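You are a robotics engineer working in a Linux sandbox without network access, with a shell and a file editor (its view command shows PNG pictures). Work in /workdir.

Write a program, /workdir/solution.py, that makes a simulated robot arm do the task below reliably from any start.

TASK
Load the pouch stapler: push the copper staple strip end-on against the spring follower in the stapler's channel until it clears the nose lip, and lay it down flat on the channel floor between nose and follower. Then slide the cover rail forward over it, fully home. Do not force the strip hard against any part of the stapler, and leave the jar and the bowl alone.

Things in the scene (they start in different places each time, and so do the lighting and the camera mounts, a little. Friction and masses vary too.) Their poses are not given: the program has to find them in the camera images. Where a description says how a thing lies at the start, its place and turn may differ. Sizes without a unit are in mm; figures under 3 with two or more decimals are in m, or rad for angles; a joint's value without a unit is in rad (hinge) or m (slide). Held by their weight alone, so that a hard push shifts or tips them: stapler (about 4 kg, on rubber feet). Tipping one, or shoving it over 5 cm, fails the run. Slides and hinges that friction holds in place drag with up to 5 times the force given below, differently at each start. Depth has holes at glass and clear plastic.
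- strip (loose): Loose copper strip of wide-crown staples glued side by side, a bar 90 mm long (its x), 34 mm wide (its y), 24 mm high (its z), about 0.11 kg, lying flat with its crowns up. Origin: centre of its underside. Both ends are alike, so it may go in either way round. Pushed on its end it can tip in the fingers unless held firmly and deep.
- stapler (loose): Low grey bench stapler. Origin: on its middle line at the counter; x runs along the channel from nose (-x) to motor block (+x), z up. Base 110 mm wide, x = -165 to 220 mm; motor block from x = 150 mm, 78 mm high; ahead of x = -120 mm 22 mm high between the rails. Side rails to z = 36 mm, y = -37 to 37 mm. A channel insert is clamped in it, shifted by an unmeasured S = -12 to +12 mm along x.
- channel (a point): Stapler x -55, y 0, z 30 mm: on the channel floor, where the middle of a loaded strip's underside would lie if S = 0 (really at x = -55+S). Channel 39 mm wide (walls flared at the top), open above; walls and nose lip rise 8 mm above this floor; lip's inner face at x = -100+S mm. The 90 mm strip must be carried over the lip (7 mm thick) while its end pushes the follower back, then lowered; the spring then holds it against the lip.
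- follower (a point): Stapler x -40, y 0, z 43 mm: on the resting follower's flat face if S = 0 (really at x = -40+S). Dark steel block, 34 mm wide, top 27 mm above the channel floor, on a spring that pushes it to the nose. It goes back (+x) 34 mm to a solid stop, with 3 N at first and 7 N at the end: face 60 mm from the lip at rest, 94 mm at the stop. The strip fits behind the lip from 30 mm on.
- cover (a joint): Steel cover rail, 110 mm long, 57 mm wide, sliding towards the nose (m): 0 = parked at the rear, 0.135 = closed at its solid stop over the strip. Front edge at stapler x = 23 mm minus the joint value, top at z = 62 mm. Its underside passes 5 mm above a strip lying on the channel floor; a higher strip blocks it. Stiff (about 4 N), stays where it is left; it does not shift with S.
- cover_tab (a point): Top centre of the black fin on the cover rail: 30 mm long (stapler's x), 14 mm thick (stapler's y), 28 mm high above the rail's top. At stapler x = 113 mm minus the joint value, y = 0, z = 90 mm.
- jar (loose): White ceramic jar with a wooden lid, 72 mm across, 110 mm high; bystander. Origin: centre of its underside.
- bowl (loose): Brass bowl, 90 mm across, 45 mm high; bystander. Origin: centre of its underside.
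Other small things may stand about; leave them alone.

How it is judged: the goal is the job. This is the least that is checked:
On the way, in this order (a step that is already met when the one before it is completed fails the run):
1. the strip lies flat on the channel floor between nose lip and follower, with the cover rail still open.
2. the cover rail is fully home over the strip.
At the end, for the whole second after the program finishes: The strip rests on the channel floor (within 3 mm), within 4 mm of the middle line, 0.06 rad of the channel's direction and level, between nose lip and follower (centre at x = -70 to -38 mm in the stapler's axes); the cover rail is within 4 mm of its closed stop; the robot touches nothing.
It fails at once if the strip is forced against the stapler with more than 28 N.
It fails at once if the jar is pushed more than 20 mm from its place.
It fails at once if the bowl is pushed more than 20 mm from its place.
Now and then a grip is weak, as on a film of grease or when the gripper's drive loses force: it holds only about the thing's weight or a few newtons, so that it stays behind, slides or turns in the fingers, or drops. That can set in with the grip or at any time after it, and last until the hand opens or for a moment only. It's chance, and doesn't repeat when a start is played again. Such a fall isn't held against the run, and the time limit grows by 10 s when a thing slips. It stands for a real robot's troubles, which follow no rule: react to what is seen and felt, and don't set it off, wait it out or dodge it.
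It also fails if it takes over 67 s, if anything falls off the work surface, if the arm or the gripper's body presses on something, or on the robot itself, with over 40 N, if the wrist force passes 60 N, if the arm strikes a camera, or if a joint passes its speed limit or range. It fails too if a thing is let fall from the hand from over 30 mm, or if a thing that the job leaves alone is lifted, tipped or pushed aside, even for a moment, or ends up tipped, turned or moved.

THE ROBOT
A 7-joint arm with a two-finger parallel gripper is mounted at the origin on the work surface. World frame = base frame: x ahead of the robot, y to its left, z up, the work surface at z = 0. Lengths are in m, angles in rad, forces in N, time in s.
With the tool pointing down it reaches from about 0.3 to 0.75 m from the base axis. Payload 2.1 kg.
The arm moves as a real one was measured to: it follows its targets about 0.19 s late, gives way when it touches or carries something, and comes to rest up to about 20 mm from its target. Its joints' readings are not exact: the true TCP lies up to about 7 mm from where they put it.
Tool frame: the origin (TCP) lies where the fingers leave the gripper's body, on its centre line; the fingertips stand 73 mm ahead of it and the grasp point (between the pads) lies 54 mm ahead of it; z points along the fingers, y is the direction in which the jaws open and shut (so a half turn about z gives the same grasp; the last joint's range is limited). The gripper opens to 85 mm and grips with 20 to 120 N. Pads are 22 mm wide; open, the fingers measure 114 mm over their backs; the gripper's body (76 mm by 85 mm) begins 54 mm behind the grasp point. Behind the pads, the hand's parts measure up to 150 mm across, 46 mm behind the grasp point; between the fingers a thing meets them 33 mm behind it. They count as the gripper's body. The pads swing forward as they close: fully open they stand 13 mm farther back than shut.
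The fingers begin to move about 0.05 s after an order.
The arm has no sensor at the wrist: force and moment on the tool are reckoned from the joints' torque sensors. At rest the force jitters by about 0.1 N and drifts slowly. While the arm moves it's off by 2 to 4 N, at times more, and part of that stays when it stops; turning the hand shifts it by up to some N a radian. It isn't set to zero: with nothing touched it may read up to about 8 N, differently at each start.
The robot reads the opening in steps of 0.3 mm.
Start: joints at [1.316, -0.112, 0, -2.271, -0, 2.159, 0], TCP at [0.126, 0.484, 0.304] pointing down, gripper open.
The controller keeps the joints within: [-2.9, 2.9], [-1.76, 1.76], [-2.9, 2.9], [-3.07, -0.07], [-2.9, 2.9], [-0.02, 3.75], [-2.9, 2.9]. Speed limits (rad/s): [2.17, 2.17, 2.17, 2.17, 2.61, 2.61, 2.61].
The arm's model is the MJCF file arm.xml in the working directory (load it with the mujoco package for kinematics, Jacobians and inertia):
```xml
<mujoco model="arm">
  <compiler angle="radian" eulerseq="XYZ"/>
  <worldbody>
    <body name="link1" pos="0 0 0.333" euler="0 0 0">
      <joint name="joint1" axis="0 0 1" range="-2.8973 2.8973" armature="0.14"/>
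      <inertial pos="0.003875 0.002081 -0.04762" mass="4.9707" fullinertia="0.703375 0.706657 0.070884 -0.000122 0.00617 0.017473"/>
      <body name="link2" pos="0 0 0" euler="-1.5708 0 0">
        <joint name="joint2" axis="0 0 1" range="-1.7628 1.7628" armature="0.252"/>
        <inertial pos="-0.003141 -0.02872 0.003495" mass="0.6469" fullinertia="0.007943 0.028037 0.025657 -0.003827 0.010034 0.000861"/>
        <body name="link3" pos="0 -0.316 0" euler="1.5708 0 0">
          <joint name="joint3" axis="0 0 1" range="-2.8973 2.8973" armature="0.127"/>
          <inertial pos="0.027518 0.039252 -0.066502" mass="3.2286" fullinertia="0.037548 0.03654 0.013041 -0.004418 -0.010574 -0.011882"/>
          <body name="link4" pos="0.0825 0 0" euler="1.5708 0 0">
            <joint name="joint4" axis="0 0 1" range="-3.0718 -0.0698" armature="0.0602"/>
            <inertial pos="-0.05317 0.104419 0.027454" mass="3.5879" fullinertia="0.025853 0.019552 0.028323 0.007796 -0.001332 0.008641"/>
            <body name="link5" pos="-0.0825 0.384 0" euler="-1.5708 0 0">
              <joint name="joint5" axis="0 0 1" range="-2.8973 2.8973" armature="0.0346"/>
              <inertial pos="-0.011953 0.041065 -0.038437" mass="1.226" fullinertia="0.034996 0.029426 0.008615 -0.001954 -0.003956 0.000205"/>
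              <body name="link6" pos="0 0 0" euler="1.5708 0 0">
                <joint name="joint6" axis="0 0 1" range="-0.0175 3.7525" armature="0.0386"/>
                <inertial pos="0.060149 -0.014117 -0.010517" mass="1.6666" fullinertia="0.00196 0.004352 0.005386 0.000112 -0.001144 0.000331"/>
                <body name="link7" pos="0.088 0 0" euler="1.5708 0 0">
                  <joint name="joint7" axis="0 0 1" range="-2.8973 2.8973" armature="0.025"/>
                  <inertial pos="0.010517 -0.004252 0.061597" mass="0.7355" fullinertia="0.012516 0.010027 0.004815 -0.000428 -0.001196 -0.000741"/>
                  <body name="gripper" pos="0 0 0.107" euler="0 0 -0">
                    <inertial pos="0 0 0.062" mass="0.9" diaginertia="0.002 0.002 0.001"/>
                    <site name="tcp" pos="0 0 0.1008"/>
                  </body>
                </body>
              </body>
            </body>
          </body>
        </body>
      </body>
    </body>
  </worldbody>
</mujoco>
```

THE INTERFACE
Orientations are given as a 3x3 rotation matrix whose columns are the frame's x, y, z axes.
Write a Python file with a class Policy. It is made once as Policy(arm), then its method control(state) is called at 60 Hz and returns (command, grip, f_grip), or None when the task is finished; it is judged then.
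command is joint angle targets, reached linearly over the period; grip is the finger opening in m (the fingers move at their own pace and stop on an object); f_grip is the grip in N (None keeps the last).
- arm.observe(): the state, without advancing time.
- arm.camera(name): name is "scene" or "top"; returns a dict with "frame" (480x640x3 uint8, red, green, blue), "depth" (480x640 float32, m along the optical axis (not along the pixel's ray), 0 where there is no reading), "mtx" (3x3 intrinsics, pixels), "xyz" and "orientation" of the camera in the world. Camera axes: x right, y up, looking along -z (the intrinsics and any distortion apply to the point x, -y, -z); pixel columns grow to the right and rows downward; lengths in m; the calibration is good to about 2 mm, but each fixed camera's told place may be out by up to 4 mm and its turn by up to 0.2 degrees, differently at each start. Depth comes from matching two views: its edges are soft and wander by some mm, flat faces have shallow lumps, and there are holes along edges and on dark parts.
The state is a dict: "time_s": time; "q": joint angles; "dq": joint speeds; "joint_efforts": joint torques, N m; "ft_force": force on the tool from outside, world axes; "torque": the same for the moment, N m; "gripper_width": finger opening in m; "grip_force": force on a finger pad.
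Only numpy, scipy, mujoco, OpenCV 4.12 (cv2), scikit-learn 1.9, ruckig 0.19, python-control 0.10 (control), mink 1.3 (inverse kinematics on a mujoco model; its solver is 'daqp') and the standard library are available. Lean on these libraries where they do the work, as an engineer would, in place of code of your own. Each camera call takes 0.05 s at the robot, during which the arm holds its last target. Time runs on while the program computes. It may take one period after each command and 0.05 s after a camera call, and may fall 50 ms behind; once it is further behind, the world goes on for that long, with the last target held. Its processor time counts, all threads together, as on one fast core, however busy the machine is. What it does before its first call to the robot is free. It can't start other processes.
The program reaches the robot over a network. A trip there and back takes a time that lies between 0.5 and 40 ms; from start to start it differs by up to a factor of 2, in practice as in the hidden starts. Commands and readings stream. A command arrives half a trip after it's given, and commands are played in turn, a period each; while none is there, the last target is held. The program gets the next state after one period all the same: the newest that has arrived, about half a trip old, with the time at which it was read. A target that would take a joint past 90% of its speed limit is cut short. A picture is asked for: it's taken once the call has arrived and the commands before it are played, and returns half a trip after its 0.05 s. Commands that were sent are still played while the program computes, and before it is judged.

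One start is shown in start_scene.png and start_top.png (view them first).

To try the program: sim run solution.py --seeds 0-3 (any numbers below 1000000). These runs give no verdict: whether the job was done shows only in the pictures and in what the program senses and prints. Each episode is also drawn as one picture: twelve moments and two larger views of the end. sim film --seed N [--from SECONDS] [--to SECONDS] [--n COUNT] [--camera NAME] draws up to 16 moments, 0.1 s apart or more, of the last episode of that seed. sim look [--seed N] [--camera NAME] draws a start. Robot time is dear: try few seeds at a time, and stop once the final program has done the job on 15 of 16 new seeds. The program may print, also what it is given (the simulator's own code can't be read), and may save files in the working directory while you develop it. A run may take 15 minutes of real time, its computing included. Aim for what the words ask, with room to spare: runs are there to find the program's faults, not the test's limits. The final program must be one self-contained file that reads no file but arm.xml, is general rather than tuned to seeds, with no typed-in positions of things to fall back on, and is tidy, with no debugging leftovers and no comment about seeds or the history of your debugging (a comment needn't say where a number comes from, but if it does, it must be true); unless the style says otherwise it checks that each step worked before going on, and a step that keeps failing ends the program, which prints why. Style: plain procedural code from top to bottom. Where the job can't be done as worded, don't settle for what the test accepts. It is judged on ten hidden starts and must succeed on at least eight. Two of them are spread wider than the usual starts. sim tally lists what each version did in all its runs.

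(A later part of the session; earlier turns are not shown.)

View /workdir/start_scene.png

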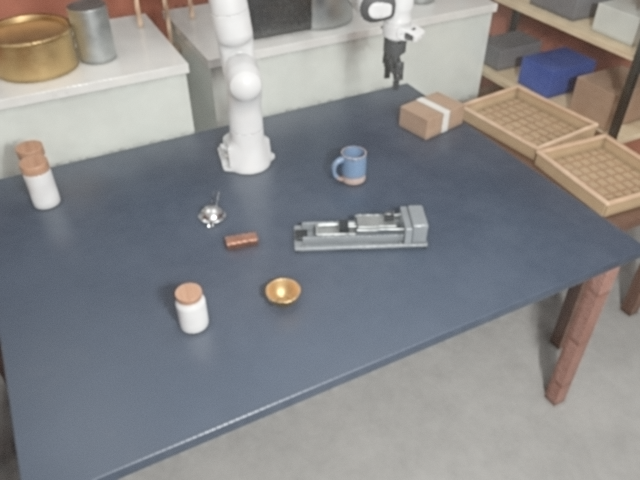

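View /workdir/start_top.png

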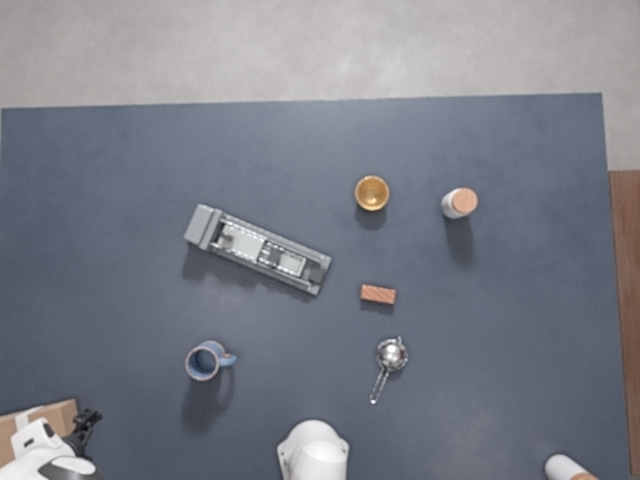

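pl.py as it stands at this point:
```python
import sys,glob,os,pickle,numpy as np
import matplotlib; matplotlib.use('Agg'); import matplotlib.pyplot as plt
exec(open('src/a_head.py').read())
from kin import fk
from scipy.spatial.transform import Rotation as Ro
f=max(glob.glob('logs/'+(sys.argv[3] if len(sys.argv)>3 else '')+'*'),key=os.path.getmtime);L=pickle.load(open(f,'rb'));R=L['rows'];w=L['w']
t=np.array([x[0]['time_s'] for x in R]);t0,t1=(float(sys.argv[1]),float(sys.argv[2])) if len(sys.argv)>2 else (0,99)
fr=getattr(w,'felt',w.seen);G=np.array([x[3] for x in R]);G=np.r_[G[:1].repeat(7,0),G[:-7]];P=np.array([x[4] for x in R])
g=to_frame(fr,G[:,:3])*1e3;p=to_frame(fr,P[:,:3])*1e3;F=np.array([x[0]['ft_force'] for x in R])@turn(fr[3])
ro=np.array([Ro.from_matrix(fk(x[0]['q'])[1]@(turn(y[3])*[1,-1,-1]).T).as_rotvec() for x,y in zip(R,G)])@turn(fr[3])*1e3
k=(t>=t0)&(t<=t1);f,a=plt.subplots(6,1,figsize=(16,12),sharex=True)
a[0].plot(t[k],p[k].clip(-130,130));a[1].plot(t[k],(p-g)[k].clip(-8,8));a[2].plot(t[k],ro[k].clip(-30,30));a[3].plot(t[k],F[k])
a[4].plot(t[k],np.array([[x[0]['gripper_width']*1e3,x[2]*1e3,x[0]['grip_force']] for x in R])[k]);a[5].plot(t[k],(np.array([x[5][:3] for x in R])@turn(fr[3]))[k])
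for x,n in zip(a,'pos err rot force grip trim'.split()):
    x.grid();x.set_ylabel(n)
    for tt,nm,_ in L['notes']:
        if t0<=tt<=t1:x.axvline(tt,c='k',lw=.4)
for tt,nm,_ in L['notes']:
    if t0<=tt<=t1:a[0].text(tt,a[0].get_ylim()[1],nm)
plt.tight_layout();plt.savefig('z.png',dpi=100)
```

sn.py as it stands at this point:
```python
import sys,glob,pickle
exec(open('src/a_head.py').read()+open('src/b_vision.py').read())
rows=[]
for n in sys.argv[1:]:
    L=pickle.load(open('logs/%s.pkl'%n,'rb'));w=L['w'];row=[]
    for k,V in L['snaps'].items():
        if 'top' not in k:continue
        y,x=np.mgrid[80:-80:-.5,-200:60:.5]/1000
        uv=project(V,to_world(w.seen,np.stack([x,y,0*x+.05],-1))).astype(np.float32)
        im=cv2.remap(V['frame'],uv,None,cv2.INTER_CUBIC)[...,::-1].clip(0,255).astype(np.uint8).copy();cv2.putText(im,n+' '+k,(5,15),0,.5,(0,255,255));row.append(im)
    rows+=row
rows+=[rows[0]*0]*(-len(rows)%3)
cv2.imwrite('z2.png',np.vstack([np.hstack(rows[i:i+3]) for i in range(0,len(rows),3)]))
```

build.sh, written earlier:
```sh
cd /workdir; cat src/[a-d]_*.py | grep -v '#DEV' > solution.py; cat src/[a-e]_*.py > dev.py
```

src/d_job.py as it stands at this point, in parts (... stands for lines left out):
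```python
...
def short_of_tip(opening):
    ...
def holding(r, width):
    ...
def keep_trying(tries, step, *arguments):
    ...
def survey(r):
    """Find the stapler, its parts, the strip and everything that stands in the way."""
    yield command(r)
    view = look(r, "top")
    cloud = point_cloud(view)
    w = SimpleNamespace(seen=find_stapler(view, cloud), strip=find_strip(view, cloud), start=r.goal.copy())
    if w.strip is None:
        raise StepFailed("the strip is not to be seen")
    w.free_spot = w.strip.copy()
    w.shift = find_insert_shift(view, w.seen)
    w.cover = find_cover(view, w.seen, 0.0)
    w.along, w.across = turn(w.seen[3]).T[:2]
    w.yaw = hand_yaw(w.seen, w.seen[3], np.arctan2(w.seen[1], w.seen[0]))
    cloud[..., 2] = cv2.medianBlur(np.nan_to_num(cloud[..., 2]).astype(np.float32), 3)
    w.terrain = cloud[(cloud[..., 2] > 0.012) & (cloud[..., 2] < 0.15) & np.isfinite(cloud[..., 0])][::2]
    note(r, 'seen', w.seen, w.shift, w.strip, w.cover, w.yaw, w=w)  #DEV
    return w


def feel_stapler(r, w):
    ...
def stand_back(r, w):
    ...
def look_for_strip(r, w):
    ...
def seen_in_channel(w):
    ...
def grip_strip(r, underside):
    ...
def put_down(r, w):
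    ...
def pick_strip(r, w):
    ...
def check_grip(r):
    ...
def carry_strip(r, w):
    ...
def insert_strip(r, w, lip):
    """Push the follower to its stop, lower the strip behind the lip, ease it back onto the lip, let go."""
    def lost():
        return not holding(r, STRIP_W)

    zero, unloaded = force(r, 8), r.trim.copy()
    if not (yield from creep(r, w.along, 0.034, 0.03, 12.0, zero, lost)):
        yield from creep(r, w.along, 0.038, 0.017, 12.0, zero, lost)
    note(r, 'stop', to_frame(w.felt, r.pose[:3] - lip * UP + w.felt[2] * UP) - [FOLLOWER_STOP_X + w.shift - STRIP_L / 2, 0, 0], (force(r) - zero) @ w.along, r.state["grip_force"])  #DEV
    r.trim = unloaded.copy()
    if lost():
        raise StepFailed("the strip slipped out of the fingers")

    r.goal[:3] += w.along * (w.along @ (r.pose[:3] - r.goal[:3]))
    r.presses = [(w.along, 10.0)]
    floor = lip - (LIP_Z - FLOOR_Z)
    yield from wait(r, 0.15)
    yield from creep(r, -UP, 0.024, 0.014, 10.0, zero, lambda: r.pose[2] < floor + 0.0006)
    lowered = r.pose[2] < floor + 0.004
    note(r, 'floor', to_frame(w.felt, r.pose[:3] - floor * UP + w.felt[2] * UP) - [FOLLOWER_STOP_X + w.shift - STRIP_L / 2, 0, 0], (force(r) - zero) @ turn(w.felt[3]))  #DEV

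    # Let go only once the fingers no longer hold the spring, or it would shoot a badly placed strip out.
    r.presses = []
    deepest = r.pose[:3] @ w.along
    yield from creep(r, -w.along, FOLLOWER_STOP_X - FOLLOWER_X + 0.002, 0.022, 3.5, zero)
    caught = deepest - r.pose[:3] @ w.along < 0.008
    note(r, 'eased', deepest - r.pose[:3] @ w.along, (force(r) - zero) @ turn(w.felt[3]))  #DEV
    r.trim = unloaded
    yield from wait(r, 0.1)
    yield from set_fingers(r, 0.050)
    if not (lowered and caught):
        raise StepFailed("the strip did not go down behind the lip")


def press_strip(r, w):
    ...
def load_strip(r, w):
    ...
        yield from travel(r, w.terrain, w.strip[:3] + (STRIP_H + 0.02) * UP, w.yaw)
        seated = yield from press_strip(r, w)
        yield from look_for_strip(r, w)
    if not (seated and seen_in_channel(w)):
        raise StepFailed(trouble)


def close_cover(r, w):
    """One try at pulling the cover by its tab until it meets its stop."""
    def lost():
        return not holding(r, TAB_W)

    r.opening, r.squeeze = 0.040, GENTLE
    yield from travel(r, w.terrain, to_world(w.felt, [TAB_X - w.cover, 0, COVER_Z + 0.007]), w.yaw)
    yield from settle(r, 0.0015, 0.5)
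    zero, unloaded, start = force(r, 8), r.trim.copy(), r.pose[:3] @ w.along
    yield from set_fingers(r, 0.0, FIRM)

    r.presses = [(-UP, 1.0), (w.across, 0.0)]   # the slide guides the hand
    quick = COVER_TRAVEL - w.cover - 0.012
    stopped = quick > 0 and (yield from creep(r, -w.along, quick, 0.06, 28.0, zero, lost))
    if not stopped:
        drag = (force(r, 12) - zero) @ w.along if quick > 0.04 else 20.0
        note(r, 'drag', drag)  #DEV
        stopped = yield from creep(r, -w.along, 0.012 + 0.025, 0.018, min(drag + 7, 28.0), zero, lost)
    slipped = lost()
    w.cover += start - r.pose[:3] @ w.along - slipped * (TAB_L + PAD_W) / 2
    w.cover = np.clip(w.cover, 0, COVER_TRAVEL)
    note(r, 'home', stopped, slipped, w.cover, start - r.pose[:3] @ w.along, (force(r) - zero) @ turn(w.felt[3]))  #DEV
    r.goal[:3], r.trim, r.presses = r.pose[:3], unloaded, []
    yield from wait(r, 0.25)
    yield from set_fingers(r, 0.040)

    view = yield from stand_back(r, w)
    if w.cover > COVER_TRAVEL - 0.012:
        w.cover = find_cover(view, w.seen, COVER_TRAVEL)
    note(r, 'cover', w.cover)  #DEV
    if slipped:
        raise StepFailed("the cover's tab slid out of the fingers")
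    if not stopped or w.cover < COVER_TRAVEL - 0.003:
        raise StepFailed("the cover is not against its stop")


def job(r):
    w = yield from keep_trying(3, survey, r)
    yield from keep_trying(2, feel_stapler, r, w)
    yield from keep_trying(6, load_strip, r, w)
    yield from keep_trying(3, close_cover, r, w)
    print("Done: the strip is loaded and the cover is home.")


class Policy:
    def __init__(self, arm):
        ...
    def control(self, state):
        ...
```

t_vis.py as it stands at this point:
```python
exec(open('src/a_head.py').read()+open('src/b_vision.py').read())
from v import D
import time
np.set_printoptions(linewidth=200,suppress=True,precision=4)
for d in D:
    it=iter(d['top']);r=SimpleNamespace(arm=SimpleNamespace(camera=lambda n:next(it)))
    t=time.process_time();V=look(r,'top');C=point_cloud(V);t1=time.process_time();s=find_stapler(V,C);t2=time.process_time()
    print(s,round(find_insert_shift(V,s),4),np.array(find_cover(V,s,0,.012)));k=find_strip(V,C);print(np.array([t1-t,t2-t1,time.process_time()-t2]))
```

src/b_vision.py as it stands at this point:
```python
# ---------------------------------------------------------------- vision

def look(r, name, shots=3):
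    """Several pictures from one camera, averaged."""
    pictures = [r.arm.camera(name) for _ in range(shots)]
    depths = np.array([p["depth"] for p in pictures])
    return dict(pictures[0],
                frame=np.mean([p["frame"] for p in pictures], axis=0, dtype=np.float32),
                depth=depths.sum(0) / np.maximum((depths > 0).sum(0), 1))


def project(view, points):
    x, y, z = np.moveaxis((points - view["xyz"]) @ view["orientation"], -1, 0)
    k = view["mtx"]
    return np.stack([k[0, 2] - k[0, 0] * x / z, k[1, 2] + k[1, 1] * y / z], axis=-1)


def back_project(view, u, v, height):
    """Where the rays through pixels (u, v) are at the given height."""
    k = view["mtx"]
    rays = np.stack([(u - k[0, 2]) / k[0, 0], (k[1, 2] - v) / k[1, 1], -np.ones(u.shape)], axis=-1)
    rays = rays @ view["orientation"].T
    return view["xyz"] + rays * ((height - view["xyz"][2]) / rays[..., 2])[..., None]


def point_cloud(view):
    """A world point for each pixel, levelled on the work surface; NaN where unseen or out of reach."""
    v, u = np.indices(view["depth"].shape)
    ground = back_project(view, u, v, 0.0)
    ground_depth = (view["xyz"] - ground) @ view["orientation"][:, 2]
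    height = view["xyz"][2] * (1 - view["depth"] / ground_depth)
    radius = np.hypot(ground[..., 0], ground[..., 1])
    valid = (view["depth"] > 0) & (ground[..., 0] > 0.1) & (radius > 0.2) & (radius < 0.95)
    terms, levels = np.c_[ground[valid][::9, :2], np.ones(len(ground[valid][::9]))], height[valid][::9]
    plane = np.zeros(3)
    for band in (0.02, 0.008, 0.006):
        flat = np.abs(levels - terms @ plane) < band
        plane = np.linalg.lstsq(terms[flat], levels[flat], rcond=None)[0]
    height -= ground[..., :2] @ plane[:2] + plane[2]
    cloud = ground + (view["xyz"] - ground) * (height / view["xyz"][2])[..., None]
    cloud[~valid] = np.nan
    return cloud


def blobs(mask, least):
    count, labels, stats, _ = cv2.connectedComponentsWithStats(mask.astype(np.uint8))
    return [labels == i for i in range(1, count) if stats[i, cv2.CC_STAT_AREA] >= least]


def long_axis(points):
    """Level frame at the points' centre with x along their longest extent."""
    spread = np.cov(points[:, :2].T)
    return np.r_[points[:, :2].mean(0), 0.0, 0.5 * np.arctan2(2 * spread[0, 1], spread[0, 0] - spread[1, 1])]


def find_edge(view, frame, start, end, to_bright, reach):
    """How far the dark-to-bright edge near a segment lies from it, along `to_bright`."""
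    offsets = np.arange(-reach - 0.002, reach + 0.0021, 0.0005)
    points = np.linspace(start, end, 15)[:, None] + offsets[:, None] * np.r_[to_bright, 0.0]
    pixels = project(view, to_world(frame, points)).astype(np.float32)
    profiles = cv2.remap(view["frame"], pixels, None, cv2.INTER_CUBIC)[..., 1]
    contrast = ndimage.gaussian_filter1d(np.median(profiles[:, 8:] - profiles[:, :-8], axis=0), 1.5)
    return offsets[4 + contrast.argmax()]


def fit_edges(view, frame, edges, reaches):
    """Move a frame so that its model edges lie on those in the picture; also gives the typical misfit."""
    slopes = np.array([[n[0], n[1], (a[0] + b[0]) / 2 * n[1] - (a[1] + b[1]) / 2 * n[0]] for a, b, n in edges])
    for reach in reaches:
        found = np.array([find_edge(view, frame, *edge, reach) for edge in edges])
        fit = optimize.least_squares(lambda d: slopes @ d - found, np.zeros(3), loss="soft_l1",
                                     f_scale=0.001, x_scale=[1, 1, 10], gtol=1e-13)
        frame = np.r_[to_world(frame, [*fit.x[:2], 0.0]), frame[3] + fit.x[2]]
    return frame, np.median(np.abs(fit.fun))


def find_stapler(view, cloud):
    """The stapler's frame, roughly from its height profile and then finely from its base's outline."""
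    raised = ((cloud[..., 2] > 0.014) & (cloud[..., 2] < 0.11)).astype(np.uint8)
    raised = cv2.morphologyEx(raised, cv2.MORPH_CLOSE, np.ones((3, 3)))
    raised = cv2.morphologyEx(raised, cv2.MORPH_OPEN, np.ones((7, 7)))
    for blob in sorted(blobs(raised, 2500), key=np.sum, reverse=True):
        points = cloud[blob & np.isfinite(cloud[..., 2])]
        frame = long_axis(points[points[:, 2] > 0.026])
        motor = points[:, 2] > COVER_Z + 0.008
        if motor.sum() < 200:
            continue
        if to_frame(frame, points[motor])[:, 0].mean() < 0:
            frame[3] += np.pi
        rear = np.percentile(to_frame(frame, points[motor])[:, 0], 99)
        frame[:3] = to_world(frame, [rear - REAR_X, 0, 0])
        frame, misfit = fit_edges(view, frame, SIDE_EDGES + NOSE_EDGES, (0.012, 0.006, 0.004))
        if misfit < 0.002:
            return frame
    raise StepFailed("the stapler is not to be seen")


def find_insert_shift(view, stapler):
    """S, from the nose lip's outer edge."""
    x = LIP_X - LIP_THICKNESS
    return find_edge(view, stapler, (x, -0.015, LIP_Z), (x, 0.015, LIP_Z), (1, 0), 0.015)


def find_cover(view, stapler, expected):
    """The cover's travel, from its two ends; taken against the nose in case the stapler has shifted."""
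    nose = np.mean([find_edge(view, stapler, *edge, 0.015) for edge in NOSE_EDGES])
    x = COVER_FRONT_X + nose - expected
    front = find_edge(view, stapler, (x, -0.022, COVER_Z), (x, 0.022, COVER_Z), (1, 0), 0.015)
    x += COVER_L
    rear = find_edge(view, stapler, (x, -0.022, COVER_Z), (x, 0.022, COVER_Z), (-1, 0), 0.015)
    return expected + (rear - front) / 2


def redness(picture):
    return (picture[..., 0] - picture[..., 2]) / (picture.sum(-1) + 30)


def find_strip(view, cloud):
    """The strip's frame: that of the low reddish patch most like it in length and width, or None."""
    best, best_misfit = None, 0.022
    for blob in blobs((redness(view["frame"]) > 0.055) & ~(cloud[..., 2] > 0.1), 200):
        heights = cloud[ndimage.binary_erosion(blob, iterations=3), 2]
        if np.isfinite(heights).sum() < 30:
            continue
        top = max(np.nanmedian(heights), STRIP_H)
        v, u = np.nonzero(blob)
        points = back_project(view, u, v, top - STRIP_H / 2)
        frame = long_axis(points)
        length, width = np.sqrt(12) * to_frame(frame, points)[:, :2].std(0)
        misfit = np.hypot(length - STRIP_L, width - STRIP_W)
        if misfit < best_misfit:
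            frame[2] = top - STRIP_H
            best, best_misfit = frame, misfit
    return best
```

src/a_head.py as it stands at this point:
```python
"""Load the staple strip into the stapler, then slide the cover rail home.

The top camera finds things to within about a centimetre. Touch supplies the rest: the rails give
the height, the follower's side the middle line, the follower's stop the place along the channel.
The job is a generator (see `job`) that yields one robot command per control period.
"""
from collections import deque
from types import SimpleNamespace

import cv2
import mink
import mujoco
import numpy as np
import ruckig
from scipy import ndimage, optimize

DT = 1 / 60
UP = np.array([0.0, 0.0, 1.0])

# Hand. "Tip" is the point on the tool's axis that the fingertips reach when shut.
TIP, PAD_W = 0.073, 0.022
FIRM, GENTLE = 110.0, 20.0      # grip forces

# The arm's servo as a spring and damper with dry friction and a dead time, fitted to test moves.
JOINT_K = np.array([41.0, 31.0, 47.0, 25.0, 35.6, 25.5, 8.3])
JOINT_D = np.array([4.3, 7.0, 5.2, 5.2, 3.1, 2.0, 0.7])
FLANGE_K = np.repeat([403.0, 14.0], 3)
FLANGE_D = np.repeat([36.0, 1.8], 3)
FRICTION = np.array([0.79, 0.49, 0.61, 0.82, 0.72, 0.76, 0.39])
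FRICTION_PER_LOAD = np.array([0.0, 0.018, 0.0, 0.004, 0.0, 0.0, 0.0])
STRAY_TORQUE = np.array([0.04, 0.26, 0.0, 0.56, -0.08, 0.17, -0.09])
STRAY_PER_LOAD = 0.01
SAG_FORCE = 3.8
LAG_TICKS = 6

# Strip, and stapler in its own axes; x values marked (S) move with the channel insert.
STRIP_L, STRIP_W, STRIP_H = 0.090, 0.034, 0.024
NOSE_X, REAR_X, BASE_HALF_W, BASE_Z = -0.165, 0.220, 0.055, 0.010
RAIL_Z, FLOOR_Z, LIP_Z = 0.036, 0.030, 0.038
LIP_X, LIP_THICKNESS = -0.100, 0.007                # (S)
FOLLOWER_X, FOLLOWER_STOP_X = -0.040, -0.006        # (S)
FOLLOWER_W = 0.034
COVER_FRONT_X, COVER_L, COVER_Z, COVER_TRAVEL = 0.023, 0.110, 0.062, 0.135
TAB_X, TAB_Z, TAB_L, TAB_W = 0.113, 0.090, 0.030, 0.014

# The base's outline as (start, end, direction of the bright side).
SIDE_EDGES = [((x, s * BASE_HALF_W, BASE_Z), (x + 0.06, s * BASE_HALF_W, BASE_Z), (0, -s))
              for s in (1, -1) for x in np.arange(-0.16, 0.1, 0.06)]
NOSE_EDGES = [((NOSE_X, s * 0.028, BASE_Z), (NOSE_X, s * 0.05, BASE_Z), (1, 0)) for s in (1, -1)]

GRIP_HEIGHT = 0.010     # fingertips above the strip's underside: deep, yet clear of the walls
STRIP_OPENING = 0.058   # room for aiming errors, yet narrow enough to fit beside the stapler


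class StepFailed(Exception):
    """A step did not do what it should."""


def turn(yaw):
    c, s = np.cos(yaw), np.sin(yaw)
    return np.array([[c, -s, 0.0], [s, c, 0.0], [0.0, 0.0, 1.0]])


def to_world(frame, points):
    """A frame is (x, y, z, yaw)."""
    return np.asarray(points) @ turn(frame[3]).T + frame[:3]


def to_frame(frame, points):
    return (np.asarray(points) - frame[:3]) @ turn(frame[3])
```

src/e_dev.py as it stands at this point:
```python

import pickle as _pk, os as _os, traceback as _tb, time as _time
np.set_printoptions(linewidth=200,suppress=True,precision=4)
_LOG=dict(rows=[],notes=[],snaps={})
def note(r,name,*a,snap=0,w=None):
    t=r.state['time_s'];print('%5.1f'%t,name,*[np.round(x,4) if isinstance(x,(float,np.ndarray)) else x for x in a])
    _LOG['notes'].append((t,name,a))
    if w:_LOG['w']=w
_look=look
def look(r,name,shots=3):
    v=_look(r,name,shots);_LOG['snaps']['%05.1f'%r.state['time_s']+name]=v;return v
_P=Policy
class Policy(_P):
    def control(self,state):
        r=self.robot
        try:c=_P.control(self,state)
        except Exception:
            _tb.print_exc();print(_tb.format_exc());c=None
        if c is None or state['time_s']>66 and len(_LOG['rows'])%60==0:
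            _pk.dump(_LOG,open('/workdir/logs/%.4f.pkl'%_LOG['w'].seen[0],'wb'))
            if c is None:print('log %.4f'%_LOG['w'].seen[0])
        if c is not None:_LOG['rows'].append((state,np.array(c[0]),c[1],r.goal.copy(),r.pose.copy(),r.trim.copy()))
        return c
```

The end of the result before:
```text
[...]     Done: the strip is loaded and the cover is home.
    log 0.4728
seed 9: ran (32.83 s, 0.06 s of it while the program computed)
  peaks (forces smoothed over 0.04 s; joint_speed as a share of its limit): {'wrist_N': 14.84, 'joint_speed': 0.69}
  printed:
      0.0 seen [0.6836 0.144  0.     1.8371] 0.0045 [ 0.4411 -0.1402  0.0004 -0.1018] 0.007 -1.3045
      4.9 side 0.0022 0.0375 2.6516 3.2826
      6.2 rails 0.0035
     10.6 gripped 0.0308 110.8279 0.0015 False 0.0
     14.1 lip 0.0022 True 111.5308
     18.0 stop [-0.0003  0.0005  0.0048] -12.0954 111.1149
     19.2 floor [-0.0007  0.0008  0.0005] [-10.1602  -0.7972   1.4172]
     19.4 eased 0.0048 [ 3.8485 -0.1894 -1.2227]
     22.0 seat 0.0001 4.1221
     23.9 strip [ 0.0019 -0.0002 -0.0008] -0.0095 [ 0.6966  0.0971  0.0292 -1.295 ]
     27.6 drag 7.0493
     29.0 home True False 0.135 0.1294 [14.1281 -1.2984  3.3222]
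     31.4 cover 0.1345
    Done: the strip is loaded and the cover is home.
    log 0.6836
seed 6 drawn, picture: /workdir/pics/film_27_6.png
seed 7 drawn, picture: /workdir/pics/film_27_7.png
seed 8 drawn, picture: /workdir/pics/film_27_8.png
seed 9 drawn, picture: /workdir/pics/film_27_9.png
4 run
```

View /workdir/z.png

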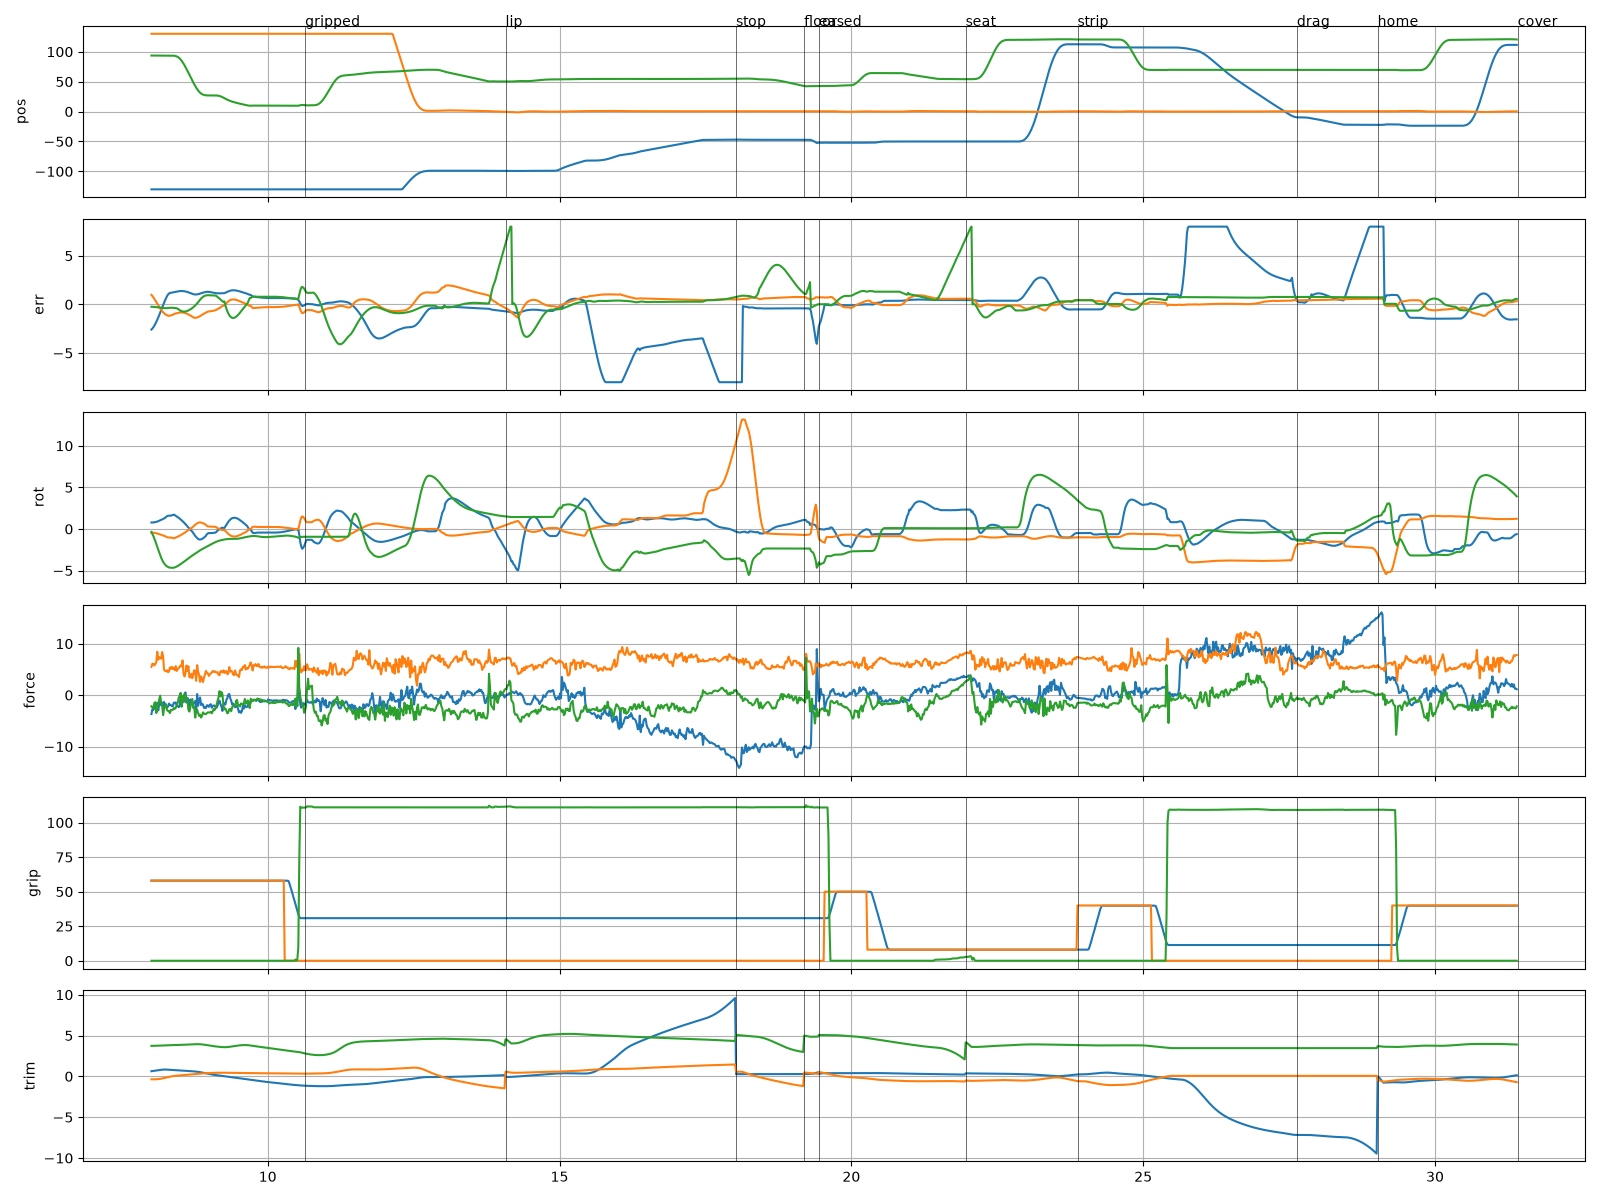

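```bash
cd /workdir; python - <<'E'
s=open('src/d_job.py').read()
s=s.replace('''    r.presses = []
    deepest = r.pose[:3] @ w.along
''','''    deepest = r.pose[:3] @ w.along
    for amount in np.linspace(10.0, 0.0, 30):
        r.presses = [(w.along, amount)]
        yield command(r)
    r.presses = []
''')
open('src/d_job.py','w').write(s)
E
cat > inj.txt <<'E'

_P2=Policy
class Policy(_P2):
    done=False;o=None;t0=None;x0=None;tabdone=False
    def control(self,state):
        c=_P2.control(self,state)
        if c is None:return c
        r=self.robot;N={}
        for t,n,a in _LOG['notes']:N.setdefault(n,t)
        t=state['time_s']
        if MODE=='slide' and 'lip' in N and not self.done:
            if c[1]>0:self.done=True;return c
            if self.o is None:self.o=.030
            g=state['grip_force']
            if g>HOLD or (g<HOLD*.6 and t>N['lip']+.9):self.o+=np.clip((g-HOLD)*2e-6,-2e-6,2e-4)
            if state['grip_force']==0 and t>N['lip']+1.5:self.o-=.002
            return c[0],max(self.o,0),c[2]
        if MODE=='drop' and 'gripped' in N and not self.done and t>N['gripped']+HOLD:
            if t>N['gripped']+HOLD+.3:self.done=True
            return c[0],.036,c[2]
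        if TAB and len(r.presses)==2 and not self.tabdone:
            if self.t0 is None:self.t0=t
            if t>self.t0+1.0:
                if self.x0 is None:self.x0=r.pose[:3].copy()
                if np.linalg.norm(r.pose[:3]-self.x0)>.028:self.tabdone=True
                return c[0],.0152,c[2]
        return c
E
sh build.sh; (cat dev.py inj.txt; echo "MODE,HOLD,TAB='slide',2.0,1") > inj1.py; (cat dev.py inj.txt; echo "MODE,HOLD,TAB='drop',1.3,0") > inj2.py; sim run inj1.py --seeds 11; sim run inj2.py --seeds 12
```

```text
seed 11: ran (67.55 s, 0.22 s of it while the program computed)
  peaks (forces smoothed over 0.04 s; joint_speed as a share of its limit): {'wrist_N': 23.61, 'joint_speed': 0.5}
  printed:
      0.0 seen [0.5009 0.0383 0.     1.1285] -0.01 [ 0.5365 -0.3787  0.      0.553 ] 0.007 1.1285
      4.0 side -0.0065 0.0429 -3.015 2.0648
      5.4 rails 0.0023
      9.5 gripped 0.0312 110.7628 0.0017 False 0.0
     12.9 lip -0.0004 True 113.1081
     17.8 stop [ 0.019  -0.0004  0.0041] -2.0513 1.4396
     18.8 floor [ 0.0304 -0.0006  0.0118] [-1.6174  2.6845 10.004 ]
     19.3 eased 0.0037 [ 4.1134 -3.5036  0.0799]
     19.7 trouble the strip did not go down behind the lip
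     21.6 strip [-0.0295  0.0003  0.0021] 0.0163 [ 0.4602 -0.047   0.0321  1.1449]
    Trying again: the strip did not go down behind the lip
     25.6 gripped 0.0315 109.2715 0.0013 False 0.0
     30.0 put down 0.0131 True
     31.3 gripped 0.0312 112.0696 0.0017 False 0.0
     34.7 lip -0.0001 True 111.6076
     38.6 stop [0.0031 0.0006 0.0034] -12.4336 110.5971
     39.7 floor [ 0.0033 -0.0003  0.0005] [-12.5363   0.6016   2.0442]
     40.9 eased 0.0047 [ 3.7525 -2.1631 -1.0259]
     43.1 seat -0.0001 4.0605
     45.1 strip [ 0.0016  0.0009 -0.0018] 0.0057 [ 0.473  -0.0186  0.0282  1.1342]
     48.2 home True True 0.0758 0.0948 [-1.4512  1.2316  1.1465]
     50.7 cover 0.0758
    Trying again: the cover's tab slid out of the fingers
     53.8 drag 12.4738
     56.0 home False False 0.135 0.0803 [14.6113 -0.7659  0.4015]
     58.6 cover 0.1358
    Trying again: the cover is not against its stop
     61.2 drag 20.0
     63.5 home False False 0.135 0.0324 [22.7342 -0.5262 -1.9625]
     66.0 cover 0.121
    Giving up: the cover is not against its stop
    log 0.5009
seed 11 drawn, picture: /workdir/pics/film_28_11.png
1 run
seed 12: ran (39.11 s, 0.1 s of it while the program computed)
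  peaks (forces smoothed over 0.04 s; joint_speed as a share of its limit): {'wrist_N': 16.23, 'joint_speed': 0.51}
  printed:
      0.0 seen [0.6105 0.0214 0.     1.2695] -0.0045 [ 0.5147 -0.1966  0.      0.2829] 0.0008 1.2695
      4.5 side -0.0029 0.0338 0.1224 2.2296
      5.8 rails 0.0031
      9.7 gripped 0.0308 110.4169 0.0017 False 0.0
     11.5 trouble the strip slipped out of the fingers
     13.3 strip [-0.1448  0.075  -0.03  ] -0.9639 [ 0.4782 -0.1514  0.     -0.0316]
    Trying again: the strip slipped out of the fingers
     17.3 gripped 0.0308 110.4588 0.0016 False 0.0
     20.8 lip 0.0013 True 111.1294
     24.4 stop [-0.0032 -0.0001  0.0042] -12.0095 110.8954
     25.6 floor [-0.0033 -0.0007  0.0004] [-8.1444  0.6474  4.0551]
     26.8 eased 0.0051 [ 3.5797 -1.0806  0.0159]
     29.1 seat -0.0 4.035
     30.8 strip [ 0.0021  0.0002 -0.0009] 0.025 [ 0.5933 -0.0334  0.0291  1.2946]
     34.2 drag 9.3362
     35.6 home True False 0.135 0.1346 [16.5679 -1.7847  2.1238]
     37.7 cover 0.1348
    Done: the strip is loaded and the cover is home.
    log 0.6105
seed 12 drawn, picture: /workdir/pics/film_29_12.png
1 run
```

```bash
cd /workdir; python pl.py 12 67 0.5009; python sn.py 0.5009
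```

View /workdir/z.png

View /workdir/z2.png

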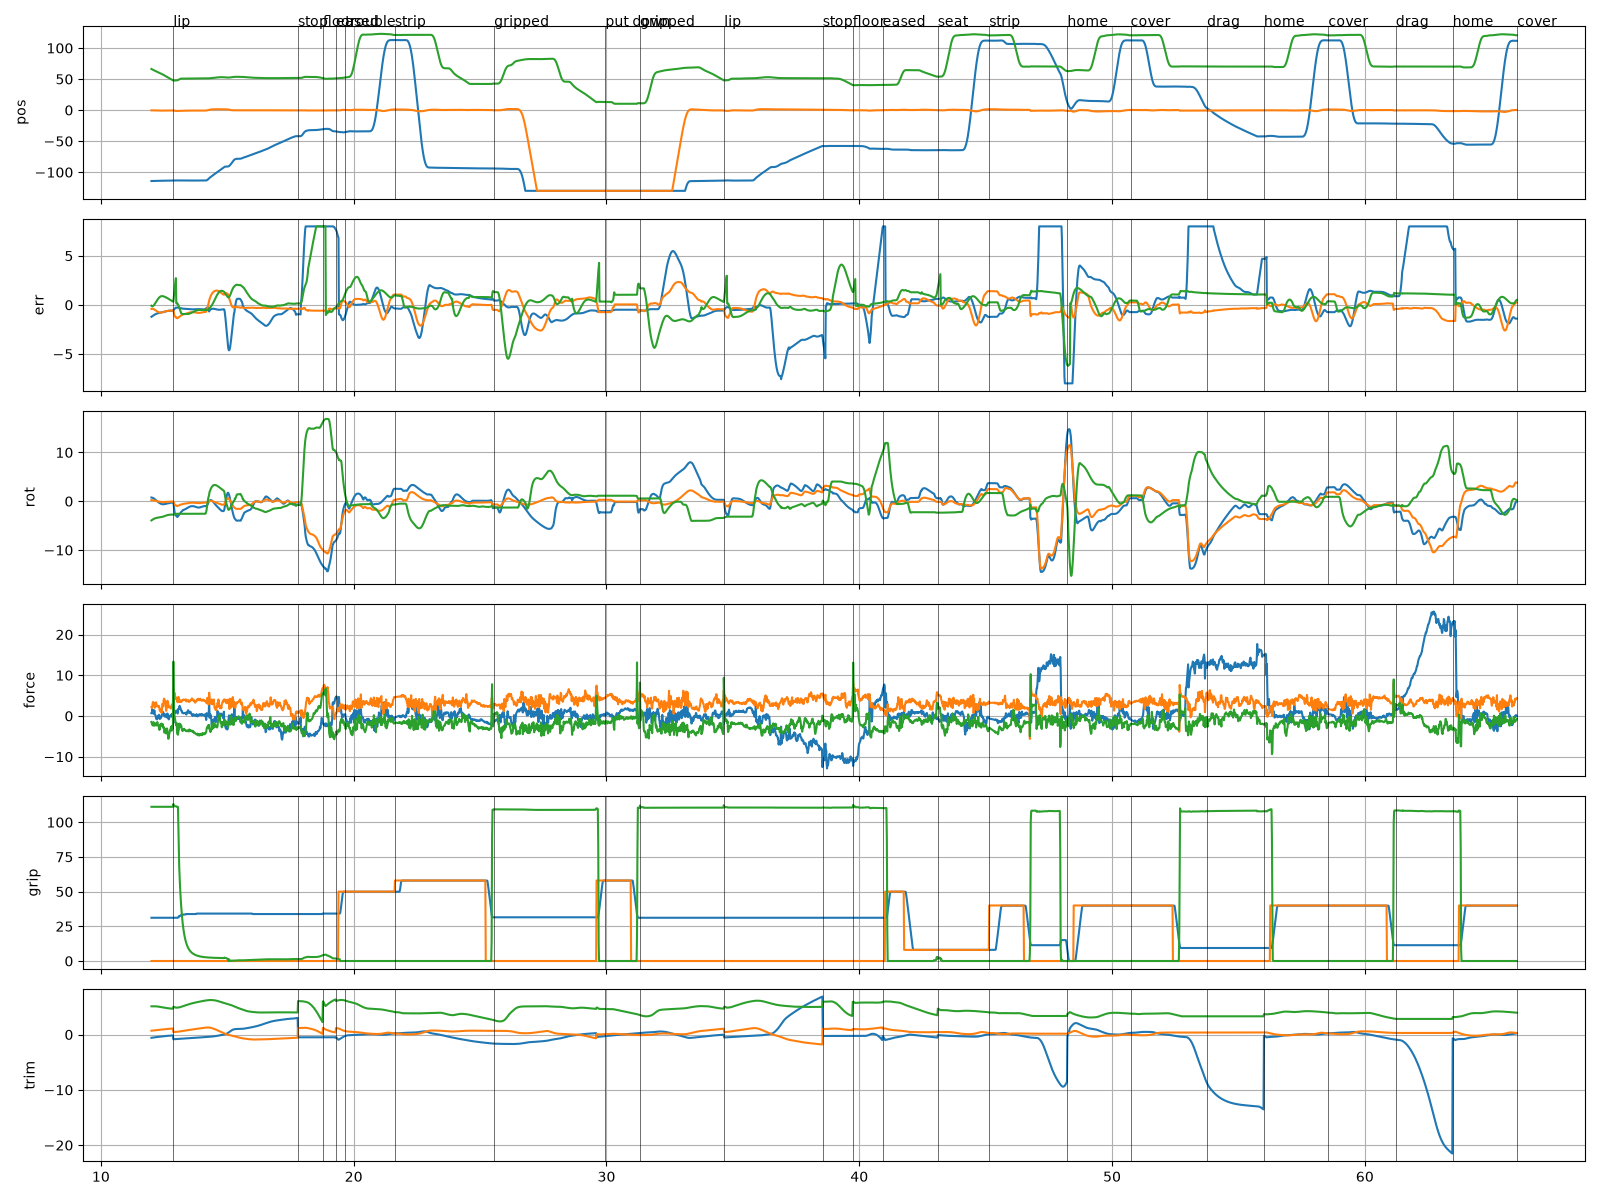

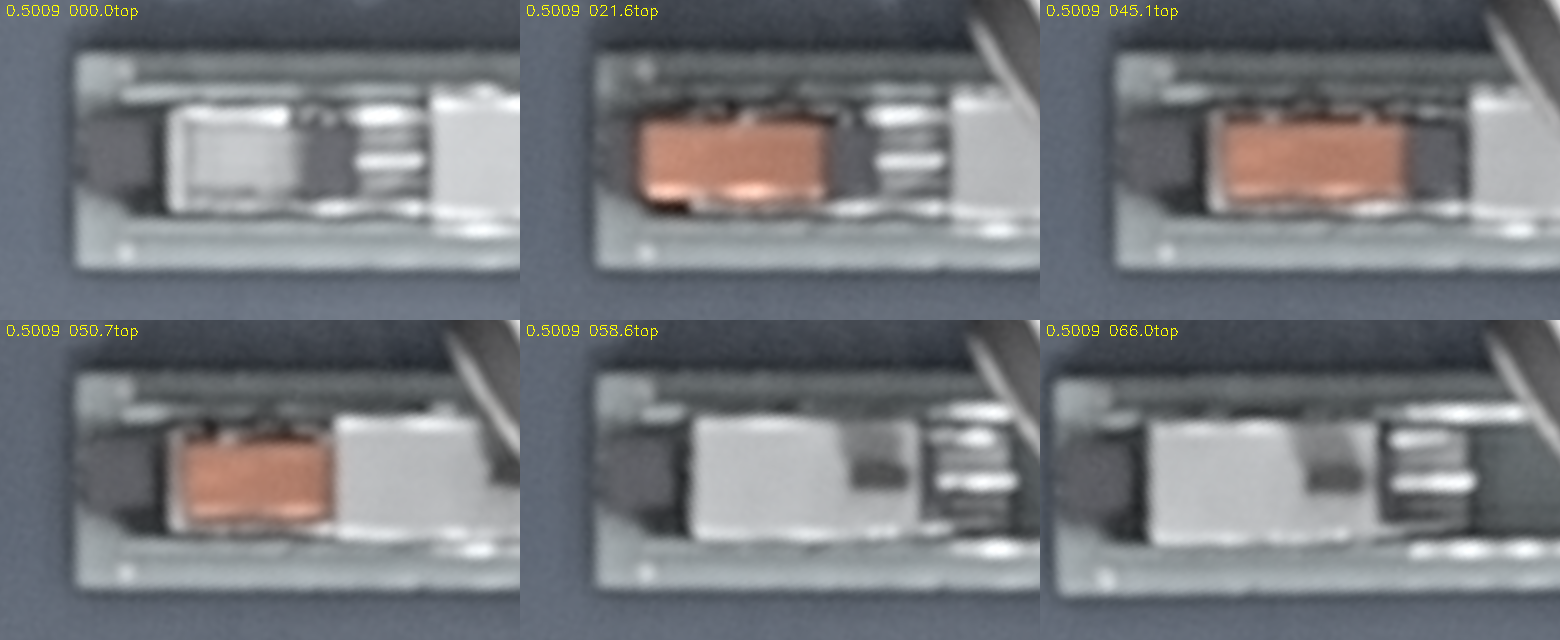

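```bash
cd /workdir; python - <<'E'
s=open('src/b_vision.py').read()
i=s.index("def find_edge");j=s.index("def fit_edges")
s=s[:i]+'''def profiles(view, frame, start, end, direction, offsets):
    """Colours along lines that cross a segment: an array of line, offset and channel."""
    points = np.linspace(start, end, 15)[:, None] + offsets[:, None] * np.r_[direction, 0.0]
    pixels = project(view, to_world(frame, points)).astype(np.float32)
    return cv2.remap(view["frame"], pixels, None, cv2.INTER_CUBIC)


def find_edge(view, frame, start, end, to_bright, reach):
    """How far the dark-to-bright edge near a segment lies from it, along `to_bright`."""
    offsets = np.arange(-reach - 0.002, reach + 0.0021, 0.0005)
    green = profiles(view, frame, start, end, to_bright, offsets)[..., 1]
    contrast = ndimage.gaussian_filter1d(np.median(green[:, 8:] - green[:, :-8], axis=0), 1.5)
    return offsets[4 + contrast.argmax()]


def across_cover(x):
    return (x, -0.022, COVER_Z), (x, 0.022, COVER_Z)


'''+s[j:]
i=s.index("def find_cover");j=s.index("def redness")
s=s[:i]+'''def find_nose_shift(view, stapler):
    """How far the stapler has slid along itself since its frame was found."""
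    return np.mean([find_edge(view, stapler, *edge, 0.015) for edge in NOSE_EDGES])


def find_parked_cover(view, stapler):
    """The cover's travel near its parked place, from its two ends."""
    front = find_edge(view, stapler, *across_cover(COVER_FRONT_X), (1, 0), 0.015)
    rear = find_edge(view, stapler, *across_cover(COVER_FRONT_X + COVER_L), (-1, 0), 0.015)
    return (rear - front) / 2


def find_cover_over_strip(view, stapler):
    """The cover's travel on a loaded stapler, where it is the only long stretch that is bright in blue."""
    x = np.arange(COVER_FRONT_X - COVER_TRAVEL - 0.018, COVER_FRONT_X + 0.036, 0.001)
    blue = np.median(profiles(view, stapler, *across_cover(0.0), (1, 0), x)[..., 2], axis=0)
    windows = np.lib.stride_tricks.sliding_window_view(blue, 40)
    front = x[10 + (np.median(windows[:, 10:], axis=1) + windows[:, 10:14].mean(1) - 2 * windows[:, :10].mean(1)).argmax()]
    if front > LIP_X + 0.02:
        return COVER_FRONT_X - front
    # Nearly home, the front edge merges with the lip; the rear edge is clear of the arm by then.
    rear = front + COVER_L
    return COVER_FRONT_X - front + find_edge(view, stapler, *across_cover(rear), (-1, 0), 0.012)


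'''+s[j:]
open('src/b_vision.py','w').write(s)
E
cat > t_cov.py <<'E'
import sys,glob,pickle
exec(open('src/a_head.py').read()+open('src/b_vision.py').read())
for f in sorted(glob.glob('logs/*')):
    L=pickle.load(open(f,'rb'));w=L['w'];o=[]
    tl=[n[0] for n in L['notes'] if n[1]=='seat']
    for k,V in L['snaps'].items():
        if not tl or float(k[:5])<tl[-1]:continue
        n=find_nose_shift(V,w.seen);fr=w.seen+np.r_[turn(w.seen[3])[:,0]*n,0]
        o.append('%s nose %.1f cover %.1f |'%(k[:5],n*1e3,1e3*find_cover_over_strip(V,fr)))
    print(f,'S %.1f'%(w.shift*1e3),'parked %.1f'%(1e3*find_parked_cover(list(L['snaps'].values())[0],w.seen)),*o)
E
python t_cov.py
```

```text
logs/0.4524.pkl S -11.5 parked 2.0 026.1 nose 0.0 cover 2.0 | 033.5 nose 0.0 cover 134.0 |
logs/0.4728.pkl S 7.5 parked 2.5 024.1 nose 0.0 cover 3.0 | 031.4 nose 0.0 cover 133.5 |
logs/0.4767.pkl S 1.0 parked 3.5 025.6 nose 0.0 cover 3.0 | 033.0 nose 0.0 cover 135.5 |
logs/0.5008.pkl S -10.5 parked 2.5 027.2 nose 0.0 cover 152.0 | 034.8 nose 0.0 cover 133.5 |
logs/0.5009.pkl S -10.0 parked 7.0 045.1 nose 0.0 cover 7.0 | 050.7 nose 0.0 cover 54.0 | 058.6 nose 0.3 cover 134.0 | 066.0 nose -1.5 cover 41.0 |
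logs/0.5164.pkl S -1.0 parked 1.8 042.8 nose -0.2 cover -0.0 | 050.1 nose 0.0 cover 135.5 |
logs/0.5352.pkl S -6.0 parked 6.8 023.7 nose 0.0 cover 7.0 | 030.7 nose 0.0 cover 134.5 |
logs/0.5363.pkl S 10.0 parked 5.3 033.7 nose 0.0 cover 5.0 | 040.7 nose 0.0 cover 134.0 |
logs/0.5845.pkl S 6.5 parked 7.0 027.2 nose 0.0 cover 7.0 | 034.6 nose 0.0 cover 134.5 |
logs/0.5909.pkl S 1.5 parked 5.8 026.6 nose 0.0 cover 5.0 | 033.9 nose 0.0 cover 134.0 |
logs/0.6105.pkl S -4.5 parked 0.8 030.8 nose 0.0 cover 2.0 | 037.7 nose 0.0 cover 134.0 |
logs/0.6480.pkl S -6.0 parked 3.3 026.5 nose 0.0 cover 3.0 | 034.7 nose 0.0 cover 134.0 |
logs/0.6836.pkl S 4.5 parked 7.0 023.9 nose 0.0 cover 7.0 | 031.4 nose 0.0 cover 133.0 |
```

```bash
cd /workdir; python - <<'E'
s=open('src/b_vision.py').read()
i=s.index("def find_cover_over_strip");j=s.index("def redness")
s=s[:i]+'''def find_cover_over_strip(view, stapler):
    """The cover's travel on a loaded stapler, where it is the only long stretch that is bright and not red."""
    x = np.arange(COVER_FRONT_X - COVER_TRAVEL - 0.018, COVER_FRONT_X + 0.036, 0.001)
    red, _, blue = np.median(profiles(view, stapler, *across_cover(0.0), (1, 0), x), axis=0).T
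    steel = np.maximum(blue - 2 * np.maximum(red - blue, 0), blue.min())
    windows = np.lib.stride_tricks.sliding_window_view(steel, 40)
    step = np.median(windows[:, 10:], axis=1) + windows[:, 10:14].mean(1) - 2 * windows[:, :10].mean(1)
    front = x[10 + step.argmax()]
    if front > LIP_X + 0.02:
        return COVER_FRONT_X - front
    # Nearly home, the front edge merges with the lip; the rear edge is clear of the arm by then.
    return COVER_FRONT_X - front + find_edge(view, stapler, *across_cover(front + COVER_L), (-1, 0), 0.012)


'''+s[j:]
open('src/b_vision.py','w').write(s)
s=open('src/d_job.py').read()
s=s.replace("w.cover = find_cover(view, w.seen, 0.0)","w.cover, w.cover_drag = find_parked_cover(view, w.seen), 16.0")
i=s.index("def close_cover");j=s.index("def job")
s=s[:i]+'''def close_cover(r, w):
    """One try at pulling the cover by its tab until it meets its stop."""
    r.opening, r.squeeze = 0.040, GENTLE
    yield from travel(r, w.terrain, to_world(w.felt, [TAB_X - w.cover, 0, COVER_Z + 0.010]), w.yaw)
    yield from settle(r, 0.0015, 0.5)
    zero, unloaded = force(r, 8), r.trim.copy()
    way = COVER_TRAVEL - w.cover
    home = r.pose[:3] @ w.along - way
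    yield from set_fingers(r, 0.0, FIRM)

    def lost_or_past_home():
        return not holding(r, TAB_W) or r.pose[:3] @ w.along < home - 0.006

    r.presses = [(-UP, 8.0), (w.across, 0.0)]   # bearing down helps the stapler's feet to hold
    ended = way > 0.012 and (yield from creep(r, -w.along, way - 0.012, 0.06, 28.0, zero, lost_or_past_home))
    if not ended:
        if way > 0.06:
            w.cover_drag = (force(r, 12) - zero) @ w.along
        yield from creep(r, -w.along, 0.06, 0.018, min(w.cover_drag + 6, 28.0), zero, lost_or_past_home)
    stop_felt = not lost_or_past_home()
    note(r, 'home', stop_felt, w.cover_drag, home - r.pose[:3] @ w.along, (force(r) - zero) @ turn(w.felt[3]), r.state["gripper_width"], r.state["grip_force"])  #DEV
    r.goal[:3], r.trim, r.presses = r.pose[:3], unloaded, []
    yield from wait(r, 0.25)
    yield from set_fingers(r, 0.040)

    view = yield from stand_back(r, w)
    dragged = find_nose_shift(view, w.seen)
    w.seen[:3] += dragged * w.along
    w.felt[:3] += dragged * w.along
    w.cover = find_cover_over_strip(view, w.seen)
    note(r, 'cover', w.cover, dragged)  #DEV
    if w.cover < COVER_TRAVEL - 0.0035 or not (stop_felt or dragged < -0.002):
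        raise StepFailed("the cover is not against its stop")


'''+s[j:]
s=s.replace("keep_trying(3, close_cover","keep_trying(4, close_cover")
open('src/d_job.py','w').write(s)
s=open('src/a_head.py').read()
s=s.replace("TAB_X, TAB_Z, TAB_L, TAB_W = 0.113, 0.090, 0.030, 0.014","TAB_X, TAB_Z, TAB_W = 0.113, 0.090, 0.014").replace("TIP, PAD_W = 0.073, 0.022","TIP = 0.073")
open('src/a_head.py','w').write(s)
s=open('src/e_dev.py').read()
s=s.replace("if w:_LOG['w']=w","if w:_LOG['w']=w;_LOG['id']=w.seen[0];_LOG['seen0']=w.seen.copy()").replace("_LOG['w'].seen[0]","_LOG['id']")
open('src/e_dev.py','w').write(s)
E
python t_cov.py; sh build.sh;  (cat dev.py inj.txt; echo "MODE,HOLD,TAB='slide',5.0,1") > inj1.py; sim run inj1.py --seeds 0
```

```text
logs/0.4524.pkl S -11.5 parked 2.0 026.1 nose 0.0 cover 2.0 | 033.5 nose 0.0 cover 134.0 |
logs/0.4728.pkl S 7.5 parked 2.5 024.1 nose 0.0 cover 3.0 | 031.4 nose 0.0 cover 133.5 |
logs/0.4767.pkl S 1.0 parked 3.5 025.6 nose 0.0 cover 3.0 | 033.0 nose 0.0 cover 135.5 |
logs/0.5008.pkl S -10.5 parked 2.5 027.2 nose 0.0 cover 2.0 | 034.8 nose 0.0 cover 133.5 |
logs/0.5009.pkl S -10.0 parked 7.0 045.1 nose 0.0 cover 7.0 | 050.7 nose 0.0 cover 54.0 | 058.6 nose 0.3 cover 134.0 | 066.0 nose -1.5 cover 41.0 |
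logs/0.5164.pkl S -1.0 parked 1.8 042.8 nose -0.2 cover -0.0 | 050.1 nose 0.0 cover 135.5 |
logs/0.5352.pkl S -6.0 parked 6.8 023.7 nose 0.0 cover 7.0 | 030.7 nose 0.0 cover 134.5 |
logs/0.5363.pkl S 10.0 parked 5.3 033.7 nose 0.0 cover 6.0 | 040.7 nose 0.0 cover 134.0 |
logs/0.5845.pkl S 6.5 parked 7.0 027.2 nose 0.0 cover 7.0 | 034.6 nose 0.0 cover 134.5 |
logs/0.5909.pkl S 1.5 parked 5.8 026.6 nose 0.0 cover 5.0 | 033.9 nose 0.0 cover 134.0 |
logs/0.6105.pkl S -4.5 parked 0.8 030.8 nose 0.0 cover 2.0 | 037.7 nose 0.0 cover 134.0 |
logs/0.6480.pkl S -6.0 parked 3.3 026.5 nose 0.0 cover 3.0 | 034.7 nose 0.0 cover 134.0 |
logs/0.6836.pkl S 4.5 parked 7.0 023.9 nose 0.0 cover 7.0 | 031.4 nose 0.0 cover 133.0 |
seed 0: ran (37.13 s, 0.05 s of it while the program computed)
  peaks (forces smoothed over 0.04 s; joint_speed as a share of its limit): {'wrist_N': 18.63, 'joint_speed': 0.49}
  printed:
      0.0 seen [0.5847 0.0788 0.     1.1137] 0.0065 [ 0.3571 -0.3221  0.0014  1.4849] 0.0073 1.1137
      4.5 side -0.0005 0.0338 -1.1425 3.0381
      5.8 rails 0.0028
     10.3 gripped 0.0308 110.457 0.0012 False 0.0
     13.5 lip 0.001 True 110.6952
     18.5 stop [0.018  0.0003 0.0039] -10.3941 4.4584
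     19.7 floor [ 0.0203 -0.0007  0.0005] [-7.0678  0.3381  4.4469]
     20.6 eased 0.0046 [ 3.6566 -3.7305 -1.7383]
     22.9 seat -0.0001 4.416
     24.5 strip [0.0013 0.0008 0.0005] 0.0133 [0.5631 0.0368 0.0305 1.1271]
     27.3 home False 16.0 -0.0411 [ 1.0414 -1.8669 -1.3136] 0.008 0.5274
     29.4 cover 0.055 -0.0002
    Trying again: the cover is not against its stop
     33.6 home True 11.9404 -0.0007 [17.9875 -1.9083  5.7337] 0.0111 110.2905
     35.7 cover 0.134 0.0
    Done: the strip is loaded and the cover is home.
    log 0.5847
seed 0 drawn, picture: /workdir/pics/film_30_0.png
1 run
```

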